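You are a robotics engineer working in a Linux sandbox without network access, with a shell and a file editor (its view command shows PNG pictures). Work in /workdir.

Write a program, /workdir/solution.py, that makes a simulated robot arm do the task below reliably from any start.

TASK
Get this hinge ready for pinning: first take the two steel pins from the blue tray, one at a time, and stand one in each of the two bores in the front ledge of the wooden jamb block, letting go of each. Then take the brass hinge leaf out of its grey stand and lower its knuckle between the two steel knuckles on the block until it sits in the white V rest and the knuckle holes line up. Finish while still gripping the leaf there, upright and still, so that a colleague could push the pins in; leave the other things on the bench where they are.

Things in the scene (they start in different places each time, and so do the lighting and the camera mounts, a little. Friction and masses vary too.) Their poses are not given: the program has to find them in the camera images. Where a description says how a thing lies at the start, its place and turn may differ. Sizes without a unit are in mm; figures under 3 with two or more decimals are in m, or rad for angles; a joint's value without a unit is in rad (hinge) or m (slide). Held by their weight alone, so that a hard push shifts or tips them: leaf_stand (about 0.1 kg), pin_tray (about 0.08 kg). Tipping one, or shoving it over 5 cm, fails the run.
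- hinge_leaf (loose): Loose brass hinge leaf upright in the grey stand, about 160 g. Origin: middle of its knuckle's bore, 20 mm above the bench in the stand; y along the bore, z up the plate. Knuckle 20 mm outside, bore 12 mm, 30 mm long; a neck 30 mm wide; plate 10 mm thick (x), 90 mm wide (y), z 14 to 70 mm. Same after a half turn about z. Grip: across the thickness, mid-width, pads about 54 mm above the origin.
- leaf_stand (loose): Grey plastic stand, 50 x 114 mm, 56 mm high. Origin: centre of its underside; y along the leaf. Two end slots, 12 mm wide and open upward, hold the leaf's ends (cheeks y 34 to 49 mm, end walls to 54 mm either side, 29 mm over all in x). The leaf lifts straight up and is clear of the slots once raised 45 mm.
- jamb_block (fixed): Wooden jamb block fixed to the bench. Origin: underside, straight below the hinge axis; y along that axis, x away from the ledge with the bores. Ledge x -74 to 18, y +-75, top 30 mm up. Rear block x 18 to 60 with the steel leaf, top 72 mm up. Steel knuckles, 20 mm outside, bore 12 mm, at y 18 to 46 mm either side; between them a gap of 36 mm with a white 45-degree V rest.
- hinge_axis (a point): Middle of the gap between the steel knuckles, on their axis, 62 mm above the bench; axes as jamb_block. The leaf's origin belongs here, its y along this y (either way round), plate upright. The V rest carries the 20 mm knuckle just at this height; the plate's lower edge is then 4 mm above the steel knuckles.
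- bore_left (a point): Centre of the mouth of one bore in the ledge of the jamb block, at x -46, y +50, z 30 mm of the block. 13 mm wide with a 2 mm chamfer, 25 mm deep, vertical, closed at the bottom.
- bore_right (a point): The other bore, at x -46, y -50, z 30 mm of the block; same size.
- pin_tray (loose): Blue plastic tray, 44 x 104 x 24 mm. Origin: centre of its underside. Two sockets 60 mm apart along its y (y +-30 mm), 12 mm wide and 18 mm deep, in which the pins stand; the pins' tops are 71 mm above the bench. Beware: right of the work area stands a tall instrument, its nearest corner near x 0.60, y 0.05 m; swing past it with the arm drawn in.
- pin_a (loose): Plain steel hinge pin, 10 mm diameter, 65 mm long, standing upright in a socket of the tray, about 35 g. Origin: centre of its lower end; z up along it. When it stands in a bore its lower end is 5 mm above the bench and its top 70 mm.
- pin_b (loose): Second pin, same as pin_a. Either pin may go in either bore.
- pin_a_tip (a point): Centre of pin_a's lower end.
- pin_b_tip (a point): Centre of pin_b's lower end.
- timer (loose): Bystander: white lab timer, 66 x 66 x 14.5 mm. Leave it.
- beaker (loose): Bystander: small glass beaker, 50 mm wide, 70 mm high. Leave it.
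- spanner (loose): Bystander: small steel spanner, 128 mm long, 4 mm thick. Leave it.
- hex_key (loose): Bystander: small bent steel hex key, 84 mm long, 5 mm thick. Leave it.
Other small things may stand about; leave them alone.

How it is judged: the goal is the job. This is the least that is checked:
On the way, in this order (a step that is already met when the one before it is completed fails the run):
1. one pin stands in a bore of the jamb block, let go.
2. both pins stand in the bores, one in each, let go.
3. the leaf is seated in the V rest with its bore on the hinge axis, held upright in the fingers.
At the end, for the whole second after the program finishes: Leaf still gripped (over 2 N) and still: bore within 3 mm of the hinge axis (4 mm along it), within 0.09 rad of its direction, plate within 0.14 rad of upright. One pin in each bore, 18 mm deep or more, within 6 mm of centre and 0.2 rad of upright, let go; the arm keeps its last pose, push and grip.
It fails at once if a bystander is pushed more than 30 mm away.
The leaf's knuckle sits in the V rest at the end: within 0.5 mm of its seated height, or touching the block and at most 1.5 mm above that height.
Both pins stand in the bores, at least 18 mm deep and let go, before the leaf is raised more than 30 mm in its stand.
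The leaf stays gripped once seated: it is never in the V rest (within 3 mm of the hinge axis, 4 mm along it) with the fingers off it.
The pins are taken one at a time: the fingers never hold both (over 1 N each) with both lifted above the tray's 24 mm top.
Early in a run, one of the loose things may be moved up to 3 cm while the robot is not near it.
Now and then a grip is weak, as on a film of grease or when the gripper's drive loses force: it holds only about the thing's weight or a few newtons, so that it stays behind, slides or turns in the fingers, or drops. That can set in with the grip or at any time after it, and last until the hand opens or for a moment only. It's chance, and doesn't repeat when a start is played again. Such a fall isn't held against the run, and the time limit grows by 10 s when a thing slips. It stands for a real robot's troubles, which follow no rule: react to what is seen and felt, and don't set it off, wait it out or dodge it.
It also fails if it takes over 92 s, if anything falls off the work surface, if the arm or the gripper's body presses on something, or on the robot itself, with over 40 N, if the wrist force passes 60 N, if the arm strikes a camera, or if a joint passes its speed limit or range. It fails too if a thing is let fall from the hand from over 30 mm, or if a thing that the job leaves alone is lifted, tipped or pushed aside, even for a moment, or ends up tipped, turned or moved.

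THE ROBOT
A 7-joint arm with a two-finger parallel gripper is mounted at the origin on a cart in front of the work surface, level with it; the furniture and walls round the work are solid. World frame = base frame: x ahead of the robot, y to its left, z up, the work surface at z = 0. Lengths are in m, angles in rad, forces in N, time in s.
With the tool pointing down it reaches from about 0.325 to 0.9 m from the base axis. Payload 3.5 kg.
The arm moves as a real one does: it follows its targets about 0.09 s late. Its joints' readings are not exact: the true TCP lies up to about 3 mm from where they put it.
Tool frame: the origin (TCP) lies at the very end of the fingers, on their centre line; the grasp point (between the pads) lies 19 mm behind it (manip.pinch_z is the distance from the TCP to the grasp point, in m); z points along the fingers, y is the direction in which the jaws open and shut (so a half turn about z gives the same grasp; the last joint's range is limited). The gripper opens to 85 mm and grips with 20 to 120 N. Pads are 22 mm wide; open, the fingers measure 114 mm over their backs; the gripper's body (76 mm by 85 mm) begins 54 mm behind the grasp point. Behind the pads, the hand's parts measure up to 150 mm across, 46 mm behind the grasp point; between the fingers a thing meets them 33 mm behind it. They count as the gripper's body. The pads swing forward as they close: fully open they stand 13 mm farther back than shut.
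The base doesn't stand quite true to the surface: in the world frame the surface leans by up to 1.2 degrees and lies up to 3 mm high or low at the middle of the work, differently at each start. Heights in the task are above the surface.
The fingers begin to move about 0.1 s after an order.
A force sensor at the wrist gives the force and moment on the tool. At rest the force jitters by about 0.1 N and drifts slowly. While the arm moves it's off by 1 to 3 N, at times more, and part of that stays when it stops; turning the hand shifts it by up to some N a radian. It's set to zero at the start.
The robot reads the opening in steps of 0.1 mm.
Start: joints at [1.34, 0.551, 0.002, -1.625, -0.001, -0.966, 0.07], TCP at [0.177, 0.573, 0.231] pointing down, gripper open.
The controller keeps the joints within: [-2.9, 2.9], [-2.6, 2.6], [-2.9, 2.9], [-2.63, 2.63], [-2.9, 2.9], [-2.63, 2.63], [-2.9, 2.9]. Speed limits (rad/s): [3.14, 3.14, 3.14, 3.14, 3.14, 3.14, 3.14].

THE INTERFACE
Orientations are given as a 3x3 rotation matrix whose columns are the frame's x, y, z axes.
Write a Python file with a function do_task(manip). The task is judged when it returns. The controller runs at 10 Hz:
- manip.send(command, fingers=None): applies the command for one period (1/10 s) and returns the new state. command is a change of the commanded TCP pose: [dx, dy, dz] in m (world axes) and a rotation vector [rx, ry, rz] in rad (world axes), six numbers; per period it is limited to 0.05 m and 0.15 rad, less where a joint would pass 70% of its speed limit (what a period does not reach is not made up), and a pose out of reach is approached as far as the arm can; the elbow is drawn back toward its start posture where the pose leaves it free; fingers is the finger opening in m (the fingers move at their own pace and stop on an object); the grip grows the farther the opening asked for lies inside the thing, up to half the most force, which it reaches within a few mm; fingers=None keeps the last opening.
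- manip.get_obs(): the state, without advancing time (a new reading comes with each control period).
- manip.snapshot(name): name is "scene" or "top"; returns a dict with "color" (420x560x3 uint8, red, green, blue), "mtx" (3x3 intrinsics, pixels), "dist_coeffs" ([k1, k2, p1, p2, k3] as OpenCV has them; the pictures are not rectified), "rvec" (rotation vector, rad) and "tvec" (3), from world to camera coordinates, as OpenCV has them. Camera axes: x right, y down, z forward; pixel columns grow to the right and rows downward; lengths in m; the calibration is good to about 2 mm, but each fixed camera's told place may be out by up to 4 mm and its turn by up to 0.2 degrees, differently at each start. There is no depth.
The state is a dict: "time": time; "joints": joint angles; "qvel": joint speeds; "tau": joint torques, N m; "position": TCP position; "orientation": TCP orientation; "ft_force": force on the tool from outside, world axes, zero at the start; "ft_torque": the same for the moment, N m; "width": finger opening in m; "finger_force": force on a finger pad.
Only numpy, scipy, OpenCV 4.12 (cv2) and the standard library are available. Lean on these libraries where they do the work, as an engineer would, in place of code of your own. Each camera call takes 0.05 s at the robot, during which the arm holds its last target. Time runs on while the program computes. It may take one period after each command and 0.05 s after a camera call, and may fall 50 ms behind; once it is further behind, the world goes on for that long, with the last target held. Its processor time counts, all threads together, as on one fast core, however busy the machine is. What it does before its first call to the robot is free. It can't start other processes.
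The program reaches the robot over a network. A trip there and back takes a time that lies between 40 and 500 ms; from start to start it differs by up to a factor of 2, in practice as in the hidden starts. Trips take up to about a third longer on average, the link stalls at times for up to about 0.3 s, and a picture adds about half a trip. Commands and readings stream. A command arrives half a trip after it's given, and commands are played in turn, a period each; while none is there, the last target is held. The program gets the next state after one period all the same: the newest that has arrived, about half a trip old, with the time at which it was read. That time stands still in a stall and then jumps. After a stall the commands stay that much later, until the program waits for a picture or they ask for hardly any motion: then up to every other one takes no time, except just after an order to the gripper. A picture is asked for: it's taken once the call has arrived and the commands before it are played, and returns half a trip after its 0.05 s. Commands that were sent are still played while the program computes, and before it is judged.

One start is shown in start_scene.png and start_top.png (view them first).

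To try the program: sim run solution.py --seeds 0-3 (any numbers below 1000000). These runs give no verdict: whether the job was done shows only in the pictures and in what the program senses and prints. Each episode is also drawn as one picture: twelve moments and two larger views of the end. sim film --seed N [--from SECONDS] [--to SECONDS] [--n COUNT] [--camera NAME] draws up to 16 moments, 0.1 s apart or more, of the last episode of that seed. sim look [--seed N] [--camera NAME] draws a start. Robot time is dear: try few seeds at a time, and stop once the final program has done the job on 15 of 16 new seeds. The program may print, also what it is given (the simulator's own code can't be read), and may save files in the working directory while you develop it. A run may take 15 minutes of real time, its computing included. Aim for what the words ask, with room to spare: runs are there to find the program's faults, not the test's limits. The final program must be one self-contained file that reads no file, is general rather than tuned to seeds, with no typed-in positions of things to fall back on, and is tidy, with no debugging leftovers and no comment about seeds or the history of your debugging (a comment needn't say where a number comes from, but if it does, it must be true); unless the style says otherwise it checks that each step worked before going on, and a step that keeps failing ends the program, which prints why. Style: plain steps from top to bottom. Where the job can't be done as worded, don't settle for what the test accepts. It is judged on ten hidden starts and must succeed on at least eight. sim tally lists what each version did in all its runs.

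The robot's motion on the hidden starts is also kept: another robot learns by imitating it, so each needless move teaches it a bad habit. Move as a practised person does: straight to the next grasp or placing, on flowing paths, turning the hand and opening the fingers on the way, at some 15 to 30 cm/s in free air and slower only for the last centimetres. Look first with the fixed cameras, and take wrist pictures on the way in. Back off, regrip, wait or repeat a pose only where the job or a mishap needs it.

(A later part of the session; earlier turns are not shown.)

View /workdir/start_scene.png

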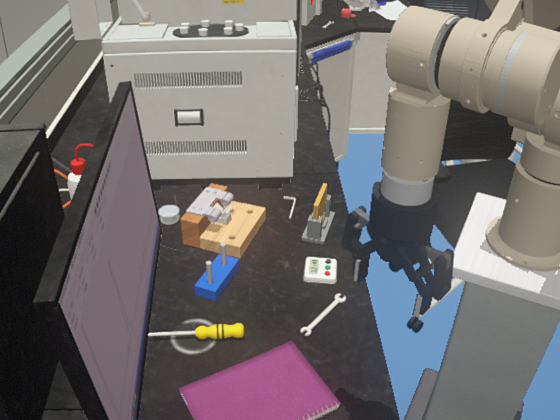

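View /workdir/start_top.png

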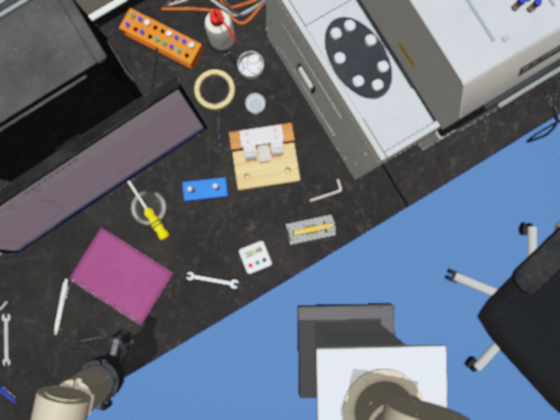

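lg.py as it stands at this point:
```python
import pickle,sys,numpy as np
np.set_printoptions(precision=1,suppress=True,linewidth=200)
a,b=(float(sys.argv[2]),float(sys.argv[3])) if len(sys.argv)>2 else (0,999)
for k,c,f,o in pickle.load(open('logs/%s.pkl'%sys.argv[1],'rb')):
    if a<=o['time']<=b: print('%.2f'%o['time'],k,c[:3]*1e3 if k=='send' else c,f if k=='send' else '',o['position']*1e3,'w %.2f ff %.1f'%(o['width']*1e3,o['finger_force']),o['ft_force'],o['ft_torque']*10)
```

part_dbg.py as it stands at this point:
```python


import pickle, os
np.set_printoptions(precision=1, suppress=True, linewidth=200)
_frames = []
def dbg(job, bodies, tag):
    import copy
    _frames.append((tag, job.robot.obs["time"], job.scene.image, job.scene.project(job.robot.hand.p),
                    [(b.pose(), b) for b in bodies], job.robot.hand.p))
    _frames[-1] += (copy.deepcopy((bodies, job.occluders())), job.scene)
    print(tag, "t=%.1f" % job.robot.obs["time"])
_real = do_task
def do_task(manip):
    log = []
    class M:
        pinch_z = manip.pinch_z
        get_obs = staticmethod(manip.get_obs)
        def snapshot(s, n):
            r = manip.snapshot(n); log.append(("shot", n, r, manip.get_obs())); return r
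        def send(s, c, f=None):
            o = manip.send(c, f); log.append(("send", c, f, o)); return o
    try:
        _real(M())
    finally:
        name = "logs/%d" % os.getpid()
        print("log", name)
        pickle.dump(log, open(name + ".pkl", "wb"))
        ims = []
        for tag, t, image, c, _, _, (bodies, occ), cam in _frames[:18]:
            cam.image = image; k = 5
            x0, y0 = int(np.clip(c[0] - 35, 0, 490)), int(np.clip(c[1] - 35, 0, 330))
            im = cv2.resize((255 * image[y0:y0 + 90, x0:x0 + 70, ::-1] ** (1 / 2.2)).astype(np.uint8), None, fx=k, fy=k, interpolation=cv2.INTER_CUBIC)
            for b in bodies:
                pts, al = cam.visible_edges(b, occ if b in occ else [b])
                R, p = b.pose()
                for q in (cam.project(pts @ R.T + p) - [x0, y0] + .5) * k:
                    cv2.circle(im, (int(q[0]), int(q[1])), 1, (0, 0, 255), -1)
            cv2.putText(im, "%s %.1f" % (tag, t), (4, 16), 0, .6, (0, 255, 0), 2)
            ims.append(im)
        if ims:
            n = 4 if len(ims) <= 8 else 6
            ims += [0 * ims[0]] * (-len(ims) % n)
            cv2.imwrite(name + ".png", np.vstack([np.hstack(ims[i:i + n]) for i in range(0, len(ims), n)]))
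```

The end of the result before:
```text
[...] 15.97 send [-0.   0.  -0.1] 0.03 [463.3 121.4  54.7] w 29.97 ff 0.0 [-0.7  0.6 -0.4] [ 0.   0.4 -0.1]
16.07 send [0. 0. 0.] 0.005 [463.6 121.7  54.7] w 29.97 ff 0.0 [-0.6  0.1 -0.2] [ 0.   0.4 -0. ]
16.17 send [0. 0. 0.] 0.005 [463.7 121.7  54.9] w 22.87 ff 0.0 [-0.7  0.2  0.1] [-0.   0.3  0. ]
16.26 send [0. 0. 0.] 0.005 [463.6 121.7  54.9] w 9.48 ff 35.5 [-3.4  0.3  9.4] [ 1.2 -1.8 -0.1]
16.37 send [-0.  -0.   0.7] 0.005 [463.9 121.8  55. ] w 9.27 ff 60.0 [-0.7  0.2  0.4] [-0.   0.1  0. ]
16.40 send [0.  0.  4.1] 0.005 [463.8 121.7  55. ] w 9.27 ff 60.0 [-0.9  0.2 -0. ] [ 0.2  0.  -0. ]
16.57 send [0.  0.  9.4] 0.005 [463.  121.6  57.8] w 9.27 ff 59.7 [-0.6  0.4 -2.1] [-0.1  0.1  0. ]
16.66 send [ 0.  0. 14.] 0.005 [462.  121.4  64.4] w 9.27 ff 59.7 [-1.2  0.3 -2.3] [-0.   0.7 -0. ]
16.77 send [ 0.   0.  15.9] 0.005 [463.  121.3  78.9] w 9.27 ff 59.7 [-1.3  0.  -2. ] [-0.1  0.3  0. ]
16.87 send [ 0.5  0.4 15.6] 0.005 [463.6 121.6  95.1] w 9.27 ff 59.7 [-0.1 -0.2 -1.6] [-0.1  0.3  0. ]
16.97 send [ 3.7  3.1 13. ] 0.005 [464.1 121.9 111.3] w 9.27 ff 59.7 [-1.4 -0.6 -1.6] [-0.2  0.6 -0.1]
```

```bash
cd /workdir; python3 - <<'E'
s=open('part_dbg.py').read()
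s=s.replace('''        print("log", name)
''','''        print("log", name)
        last = None; ev = []
        for k, c, f, o in log:
            if k == "send" and f == SQUEEZE and o["width"] < .0105:
                if last is not None and abs(o["finger_force"] - last) > 8 and (o["finger_force"] < 50 or last < 20): ev.append("%.1fs %.0f>%.1fN" % (o["time"], last, o["finger_force"]))
                last = o["finger_force"]
            elif k == "send": last = None
        print("GRIPEVENTS", ev)
''')
open('part_dbg.py','w').write(s)
E
cat > r.sh <<'E'
cat part_vision.py part_robot.py part_dbg.py > dev.py; sim run dev.py --seeds $1 > last.txt; grep -vE "low h|drawn|printed:" last.txt | sed 's/peaks (.*limit)//' | cut -c1-170
E
sh r.sh 2,3,4,5,12,13
```

```text
seed 2: ran (21.93 s, 0.3 s of it while the program computed)
  : {'wrist_N': 26.48, 'joint_speed': 0.31}
      fingers 0.11 0.63 [ 0.3 -0.5  0.8] [ 0.2 -0.9  1.1]
      track 0.98 [-0.1  0.1  0. ]
    take t=2.6
      grip 8.343 45.43813705444336 [-1.1 -0.1  0. ] [0.2 0.2 0.4]
      held pin 0.54 [0.1 1.5 0.5] 7.931 59.09946799278259 [-0.1  0.3 -0. ]
    pin t=5.2
      contact None
      fingers 0.11 0.66 [ 0.6  1.  -0.8] [ 0.3  0.3 -0.2]
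      track 1.00 [0.8 0.7 0. ]
    take t=8.6
      grip 8.033999999999999 58.46644699573517 [-0.2  0.1  2. ] [0.  0.2 0. ]
      held pin 0.82 [-0.1  0.2 -0.4] 8.033999999999999 58.42007339000702 [0.1 0.1 0.6]
    pin t=11.5
      contact None
      leaf grasp [0.0, 0.0] 53.43610676731165
      fingers 0.12 0.70 [0. 0. 0.] [ 0.5  0.3 -0.1]
      track 0.86 [ 0.3 -0.4  0. ]
    take t=15.1
      leaf grasp [0.0, 0.0] 53.43610676731165
      grip 9.475999999999999 36.32795870304108 [-2.5  0.2  9.7] [-0.1  0.   0.2]
      held leaf 0.68 [-0.6 -0.6 -0. ] 9.27 59.603617787361145
    leaf t=18.0
      contact 0.004371215638775158
      seated 0.80 [-0.4 -0.1 -0.7] [-0.4  0.1  0.1] [-6.3  0.4 13.7]
    end t=20.5
    log logs/1567
    GRIPEVENTS ['9.9s 14>58.5N']
seed 3: ran (20.78 s, 0.47 s of it while the program computed)
  : {'wrist_N': 4.96, 'joint_speed': 0.29}
      fingers 0.16 0.67 [ 0.4 -2.9  4.2] [-0.2 -3.7  4.1]
      track 0.72 [0.1 0.1 0. ]
    take t=2.6
      grip 7.931 58.631113171577454 [-1.1 -0.1  4. ] [0.2 0.1 0. ]
      held pin 0.84 [-0.1  0.2 -0.4] 7.931 58.421013951301575 [-0.6 -0.4 -0.7]
    pin t=5.2
      contact None
      fingers 0.18 0.67 [0.9 0.5 0. ] [1.1 0.3 0.4]
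      track 0.69 [0.  0.2 0. ]
      search 0.68 [0.  0.3 0. ]
    take t=8.6
      grip 8.137 58.461302518844604 [-0.9  0.1  1.5] [0.2 0.1 0.2]
      held pin 1.00 [-0.  -0.3 -0. ] 8.137 58.422971963882446 [-0.4  0.6  0.1]
    pin t=11.4
      contact None
      leaf grasp [-12.0, 8.0] 8.592996920120122
      fingers 0.14 0.79 [-2.  -0.4 -0.8] [-2.2 -0.2 -1.3]
      track 0.53 [-0.2  0.3  0. ]
      search 0.51 [-0.2  0.6  0. ]
    take t=15.7
      leaf grasp [-12.0, 8.0] 8.439898548395401
      grip 9.063999999999998 59.79124188423157 [-0.3  0.3 -0.7] [ 0.2 -0.2  0.1]
      held leaf 0.50 [-0.6 -0.3 -0.2] 9.063999999999998 59.71937656402588
    leaf t=19.4
    Stopped: lost
    log logs/1566
    GRIPEVENTS ['10.0s 0>58.5N']
seed 4: ran (21.66 s, 0.32 s of it while the program computed)
  : {'wrist_N': 16.82, 'joint_speed': 0.29}
      fingers 0.14 0.61 [-3.3 -2.3  0.9] [-3.7 -2.8  1.1]
      track 0.88 [-0.  -0.1  0. ]
    take t=2.6
      grip 7.931 58.52817714214325 [ 0.6 -0.3  0.3] [ 0.1  0.1 -0. ]
      held pin 1.00 [-0.   0.8 -0.3] 7.931 58.7615829706192 [-0.4 -0.7 -0.7]
    pin t=5.3
      contact None
      fingers 0.11 0.68 [2.9 0.9 0.8] [2.6 0.6 0.9]
      track 0.94 [0.9 1.  0. ]
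    take t=8.6
      grip 8.137 58.43803882598877 [ 0.8 -0.2  1.7] [ 0.  -0.   0.1]
      held pin 0.96 [-0.1 -1.5 -0.4] 8.137 58.41465175151825 [-0.2 -0.   0.2]
    pin t=11.3
      contact None
      leaf grasp [0.0, 0.0] 68.87501477094418
      fingers 0.16 0.71 [-2.1 -0.4 -0.8] [-2.  -0.  -1.1]
      track 0.89 [-0.1 -1.2  0. ]
    take t=14.9
      leaf grasp [0.0, 0.0] 68.87501477094418
      grip 9.27 60.83969235420227 [-0.7  0.2  5.4] [ 0.1 -0.   0.1]
      held leaf 0.71 [ 0.8 -0.2  0.6] 9.27 59.59106683731079
    leaf t=18.1
      contact 0.004718499265702662
      seated 0.81 [ 0.1 -0.6 -0.2] [-0.1  0.1  0. ] [-5.7  0.5 11.7]
    end t=20.2
    log logs/1565
    GRIPEVENTS []
seed 5: ran (25.21 s, 0.31 s of it while the program computed)
  : {'wrist_N': 4.38, 'joint_speed': 0.36}
      fingers 0.14 0.76 [ 1.2 -2.5  4.2] [ 0.6 -2.3  4.1]
      track 0.85 [-0.   0.1  0. ]
    take t=3.7
      grip 8.033999999999999 58.58836770057678 [-1.  -0.5  2.6] [0.7 0.2 0.5]
      held pin 0.96 [-0.1  0.1 -0.6] 8.033999999999999 58.529539704322815 [ 0.2 -0.4 -0.3]
    pin t=7.1
      contact -0.0003126944777673377
      fingers 0.19 0.78 [0. 0. 0.] [-0.5  0.1 -0.5]
      track 0.89 [-0.3  0.2  0. ]
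    take t=11.4
      grip 8.033999999999999 58.492332100868225 [-0.7 -0.5  2.6] [0.9 0.2 0.4]
      held pin 0.96 [-0.   1.2 -0.1] 8.033999999999999 58.487668633461 [0.2 0.3 0.3]
    pin t=14.2
      contact None
      leaf grasp [0.0, 0.0] 109.89679034850558
      fingers 0.16 0.70 [0.9 0.5 0. ] [ 0.6  0.8 -0.7]
      track 0.73 [ 0.1 -1.2  0. ]
    take t=18.2
      leaf grasp [0.0, 0.0] 109.89679034850558
      grip 9.27 60.68811535835266 [-0.1 -0.1  1.9] [0.1 0.2 0.3]
      held leaf 0.72 [-0.2  0.7 -0.1] 9.578999999999999 37.97189176082611
    leaf t=21.4
      contact 0.0037373637694763304
      seated 0.85 [ 1.4 -0.7 -2.9] [ 0.9  0.1 -0. ] [-0.1 -0.5 -1.9]
    end t=23.8
    log logs/1569
    GRIPEVENTS ['5.0s 0>58.6N', '12.7s 0>58.5N', '19.8s 60>38.7N']
seed 12: ran (23.0 s, 0.37 s of it while the program computed)
  : {'wrist_N': 9.71, 'joint_speed': 0.27}
      fingers 0.14 0.54 [-0.2 -1.9  2.5] [-0.9 -2.1  2.2]
      track 0.92 [ 0.  -0.1  0. ]
    take t=3.0
      grip 8.033999999999999 58.721060156822205 [-0.8 -0.3  3.9] [ 0.2  0.1 -0. ]
      held pin 0.96 [-0.2 -0.2 -0.8] 8.033999999999999 58.45671236515045 [-1.  -0.6 -0.5]
    pin t=5.6
      contact None
      fingers 0.15 0.44 [ 1.1 -0.1  0.8] [ 0.7 -0.2  0.8]
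      track 0.95 [-0.2  0.   0. ]
    take t=9.3
      grip 8.137 58.46022963523865 [-0.3 -0.1  1.7] [0.2 0.1 0.2]
      held pin 0.88 [-0.1 -0.3 -0.4] 8.137 58.42184543609619 [-0.6 -0.   0.5]
    pin t=11.8
      contact None
      leaf grasp [-18.0, 20.0] 8.283215171606727
      fingers 0.13 0.72 [-3.4  0.2 -2.5] [-3.3  0.4 -3.1]
      track 0.76 [0.  0.2 0. ]
    take t=16.1
      leaf grasp [-30.0, 12.0] 8.774603581325367
      grip 8.961 61.08248233795166 [-0.9  0.1  0.9] [0.  0.3 0.2]
      held leaf 0.66 [-0.7 -0.5 -0.1] 8.961 60.78036546707153
    leaf t=19.6
      contact 0.006731493222370982
      seated 0.74 [-0.5  0.2  1.2] [0.1 0.2 0.2] [-6.5  0.2  6.3]
    end t=21.6
    log logs/1598
    GRIPEVENTS []
seed 13: ran (13.42 s, 0.28 s of it while the program computed)
  : {'wrist_N': 5.51, 'joint_speed': 0.31}
      fingers 0.22 0.46 [-1.  -2.4  2.5] [-0.3 -2.7  2.7]
      track 0.80 [ 0.  -0.1  0. ]
    take t=2.3
      grip 7.931 58.6949622631073 [-0.1 -0.7  4.1] [ 0.2  0.2 -0. ]
      held pin 0.89 [-0.1 -0.1 -0.5] 7.931 58.506245613098145 [-0.7 -0.3 -0.9]
    pin t=5.3
      contact None
      fingers 0.26 0.58 [ 1.8  0.9 -0. ] [1.8 0.5 0.6]
      track 0.87 [0.3 0.2 0. ]
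    take t=9.1
      grip 8.137 58.44232499599457 [ 0.3 -0.3  1.5] [ 0.  -0.   0.1]
      held pin 0.73 [-0.  -2.5 -0. ] 6.077 53.2891058921814 [ 0.1 -0.1  0.4]
    pin t=12.0
    Stopped: lost
    log logs/1606
    GRIPEVENTS ['10.6s 58>31.0N', '10.8s 31>1.1N', '11.0s 1>52.7N']
6 run
```

```bash
cd /workdir; python3 lg.py 1606 10.2 13; python3 lg.py 1569 22.6 25;  python3 -c "
import cv2,numpy as np
r=lambda n:cv2.imread('logs/%d.png'%n)
cv2.imwrite('z.png',np.vstack([r(1606)[:450],r(1566)[450:],r(1569)[450:],r(1598)[450:]]))"; sim film --seed 13 --from 10.3 --to 12 --n 8
```

View /workdir/z.png

```text
10.24 send [0. 0. 0.] 0.005 [460.1 384.2  39.6] w 27.60 ff 0.0 [ 0.5 -0.3  0.1] [-0.  0.  0.]
10.35 send [0. 0. 0.] 0.005 [460.1 384.2  39.7] w 11.74 ff 0.4 [ 0.1 -0.4  0.3] [ 0.3 -0.8  0. ]
10.45 send [0. 0. 0.] 0.005 [460.1 384.2  39.8] w 8.14 ff 58.4 [ 0.3 -0.3  1.5] [0.  0.1 0. ]
10.55 send [-0.  -0.   0.7] 0.005 [460.1 384.2  39.8] w 8.14 ff 58.4 [ 0.3 -0.2  1.1] [ 0.2 -0.4  0.1]
10.63 send [0.  0.  4.1] 0.005 [460.  384.1  39.8] w 8.86 ff 31.0 [ 0.7 -0.5 -0.2] [ 0.2 -0.4  0. ]
10.75 send [ 0.  -0.   9.3] 0.005 [459.3 383.7  41.1] w 9.89 ff 1.1 [ 0.4 -0.4 -0.9] [ 0.1 -0.2  0. ]
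10.84 send [ 1.2 -1.2 12.9] 0.005 [459.3 383.6  46.8] w 9.89 ff 1.0 [ 0.7 -0.3 -1.3] [ 0.1 -0.3  0.1]
10.88 send [ 5.5 -5.8 10.9] 0.005 [459.4 383.6  51.1] w 9.89 ff 0.8 [ 0.  -0.3 -0.4] [-0.  -0.1  0.1]
11.04 send [ 11.8 -12.4   5.4] 0.005 [462.6 382.8  72.2] w 6.18 ff 52.7 [-0.9  2.1 -0.5] [1.3 1.1 0.1]
11.15 send [ 16.3 -17.2   1.4] 0.005 [472.5 373.2  82.7] w 6.08 ff 52.8 [ 0.5  0.5 -0.3] [0.6 0.4 0. ]
11.23 send [ 17.8 -18.8   0. ] 0.005 [484.2 360.   85.3] w 6.08 ff 52.8 [0.9 0.3 0. ] [ 0.3  0.4 -0. ]
11.35 send [ 17.9 -18.9  -0.1] 0.005 [504.1 338.   86. ] w 6.08 ff 52.8 [ 0.8 -0.2  0.4] [0.  0.  0.1]
11.44 send [ 17.9 -18.8  -0.1] 0.005 [520.6 320.   85.7] w 6.08 ff 52.8 [1.3 0.5 0.4] [-0.1  0.  -0. ]
11.55 send [ 16.8 -17.7  -0.1] 0.005 [539.9 299.3  85.5] w 6.08 ff 52.8 [ 0.3 -0.5  0. ] [-0. -0.  0.]
11.62 send [ 12.5 -13.2  -0. ] 0.005 [553.  285.1  85.3] w 6.08 ff 52.8 [ 0.5 -1.2 -1.4] [-0.3 -0.1  0.1]
11.75 send [ 6.3 -6.6 -0. ] 0.005 [572.8 263.9  85.4] w 6.08 ff 52.8 [ 0.7 -0.5 -0.6] [-0.6 -0.5  0.1]
11.85 send [ 1.7 -1.8 -0. ] 0.005 [581.  254.3  85.1] w 6.08 ff 53.1 [ 0.9 -1.3  1.8] [-0.6  0.3  0.1]
12.04 shot scene  [585.8 251.7  84.7] w 6.08 ff 53.3 [ 0.3 -1.   3.7] [ 0.6  1.3 -0.1]
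22.62 send [-0.   0.  -3.5] 0.005 [530.3 259.6 108.2] w 9.58 ff 38.0 [-0.5 -0.1 -1.1] [-0.3  0.1  0.1]
22.71 send [-0.   0.  -3.5] 0.005 [530.6 259.7 106.1] w 9.58 ff 38.0 [-0.1  0.2 -1. ] [-0.2 -0.1  0.1]
22.82 send [-0.   0.  -2.1] 0.005 [530.3 259.7 102. ] w 9.58 ff 38.0 [-0.3 -0.1 -1.3] [-0.2  0.1  0.1]
22.92 send [-0.   0.  -1.2] 0.005 [530.  259.6  98.7] w 9.58 ff 38.0 [-0.5  0.  -1.3] [-0.5  0.2  0.1]
23.02 send [-0.   0.  -1.2] 0.005 [530.1 259.6  97.2] w 9.58 ff 38.0 [ 0.1 -0.2 -1.6] [-0.4  0.   0. ]
23.12 send [-0.   0.  -1.2] 0.005 [530.4 259.8  96.4] w 9.58 ff 38.0 [-0.1 -0.2 -1.1] [-0.2 -0.   0.1]
23.22 send [-0.   0.  -1.2] 0.005 [530.3 259.8  95.6] w 9.58 ff 38.0 [-0.5 -0.2 -1. ] [-0.4  0.2  0.1]
23.32 send [-0.   0.  -1.2] 0.005 [530.5 259.9  94.7] w 9.58 ff 38.0 [-0.5  0.2 -1.3] [-0.2  0.   0.1]
23.41 send [-0.   0.  -1.2] 0.005 [530.4 259.8  93.5] w 9.58 ff 38.2 [ 0.6 -0.7 -0.2] [-0.5 -1.6 -0.1]
23.51 send [-0.   0.  -1.2] 0.005 [530.6 259.9  92.8] w 9.58 ff 38.0 [-1.  -0.1  4.4] [-0.1  2.4 -0.3]
23.62 send [ 0.  -0.   2.4] 0.005 [530.6 259.9  91.3] w 9.58 ff 38.0 [-1.1 -0.3  3.5] [-0.1  1.5 -0.3]
23.81 shot scene  [530.2 259.8  90.6] w 9.58 ff 37.2 [-0.1 -0.5 -1.9] [-0.3  0.   0.2]
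picture: /workdir/pics/part_0_13.png
```

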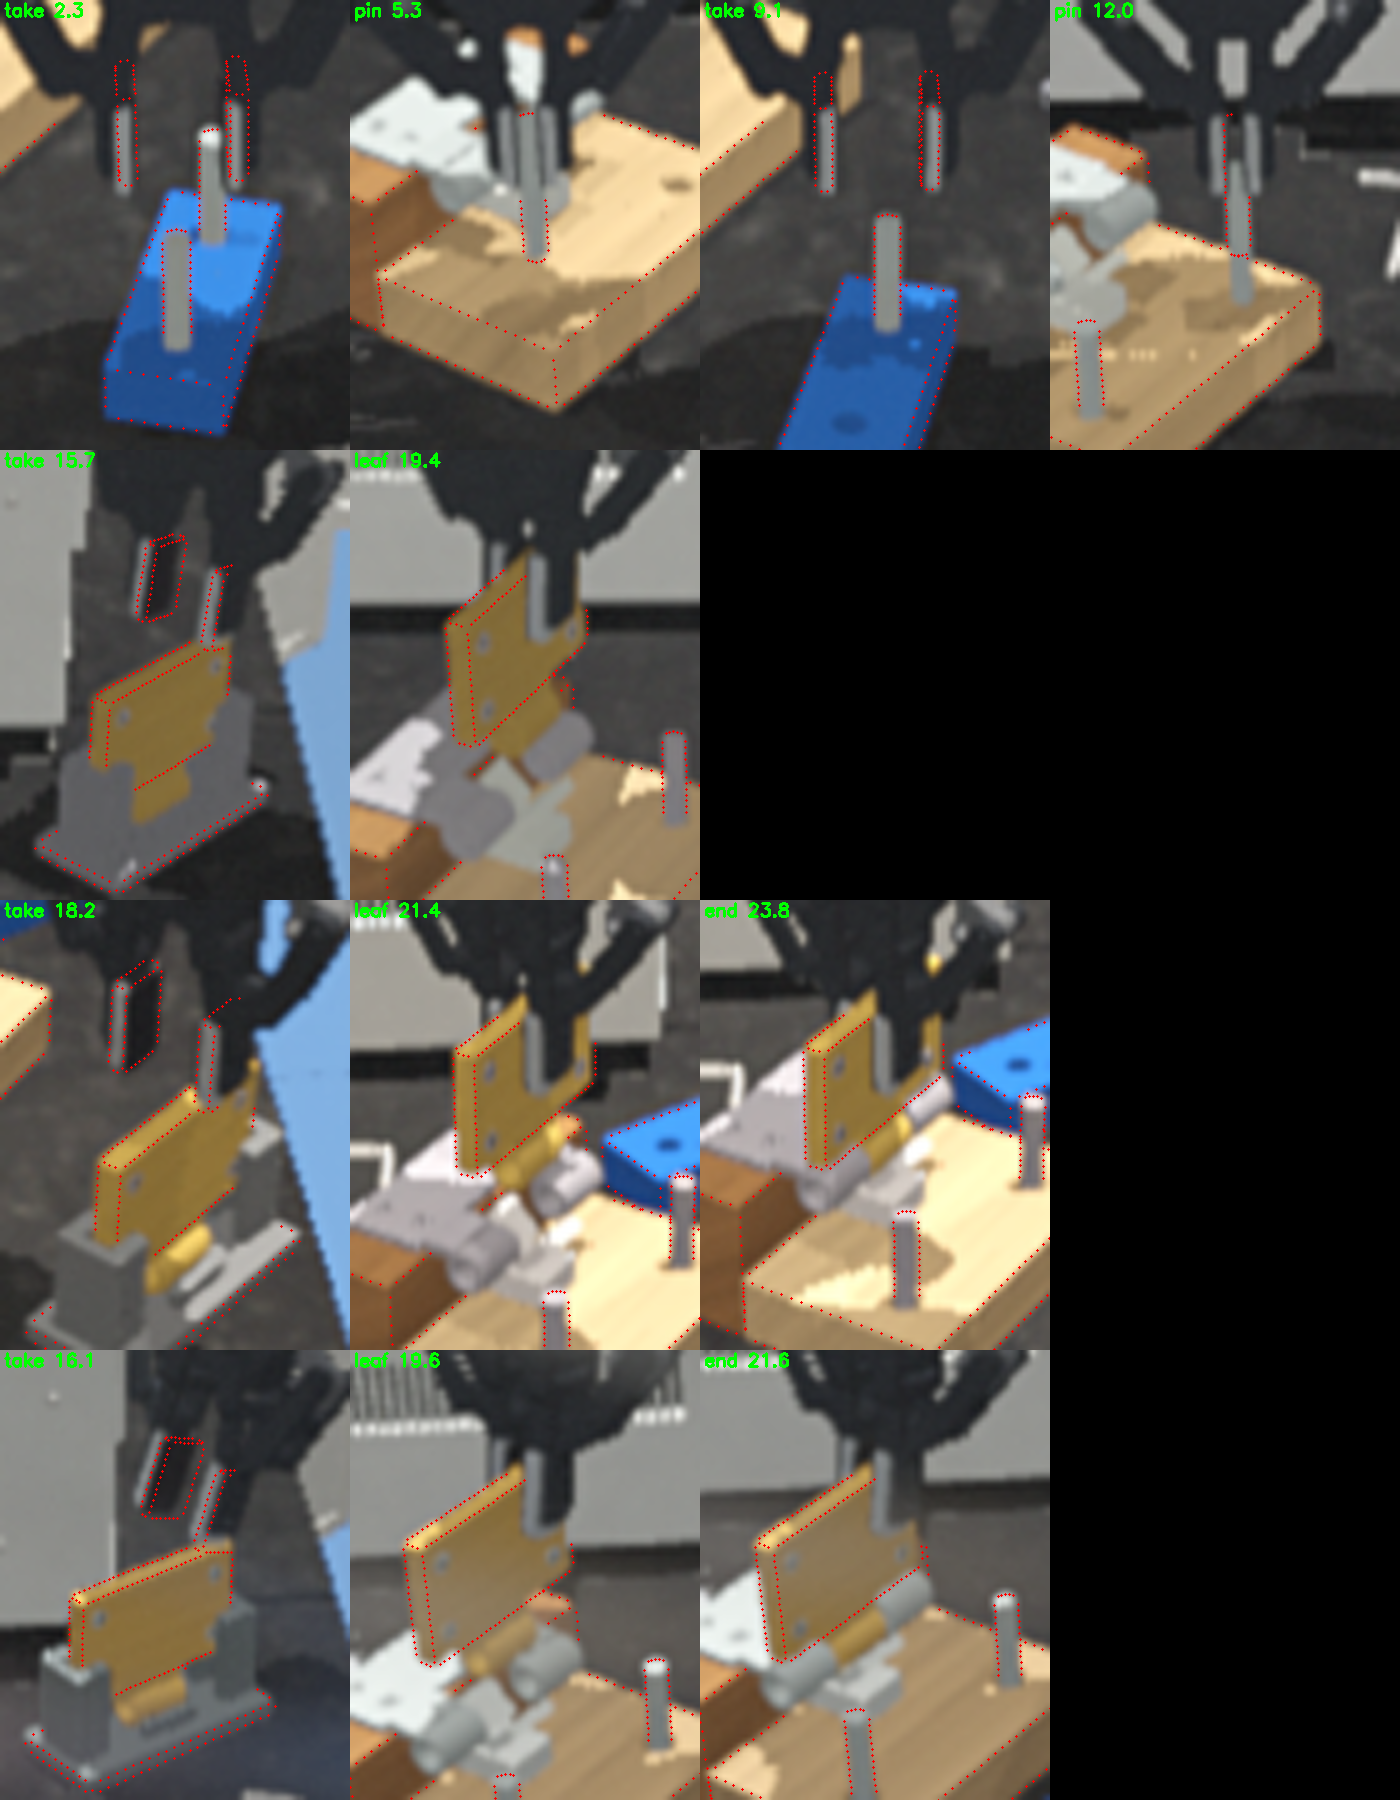

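```bash
cd /workdir; cat > tf.py <<'E'
import pickle,glob,sys
exec(open('part_vision.py').read()+open('part_robot.py').read())
np.set_printoptions(precision=1,suppress=True,linewidth=200)
ims=[]
for n in (1479,1480,1567,1566,1565,1569,1598,1606):
    log=pickle.load(open('logs/%d.pkl'%n,'rb'));sh=[l for l in log if l[0]=='shot']
    top,sc=Camera(sh[0][2]),Camera(sh[1][2]);b=Bench(top,sc);row=[]
    for _,_,s,o in sh[2:7]:
        sc.load(s);R,p=o['orientation'],o['position'];half=o['width']*500
        x=11*np.sign(R[:,0]@(sc.p-p))
        y,z=np.meshgrid(np.arange(-35,35,.25),np.arange(-50,45,.25))
        im=(255*sc.colours(sc.project(p+np.stack([0*y+x*(half>10),y,z],-1)*MM@R.T))**(1/2.2)).astype(np.uint8)[...,::-1].copy()
        for v in (half+1.2,half+7.5) if half>10 else (5,):
            for sg in(1,-1): im[::6,int((35+sg*v)*4)]=(0,0,255)
        im[200,::6]=im[50,::6]=(0,0,255)
        row.append(im[:300:,:])
    row+=[0*row[0]]*(5-len(row));ims.append(np.hstack(row))
cv2.imwrite('z.png',np.vstack(ims[:6]))
E
python3 tf.py
```

View /workdir/z.png

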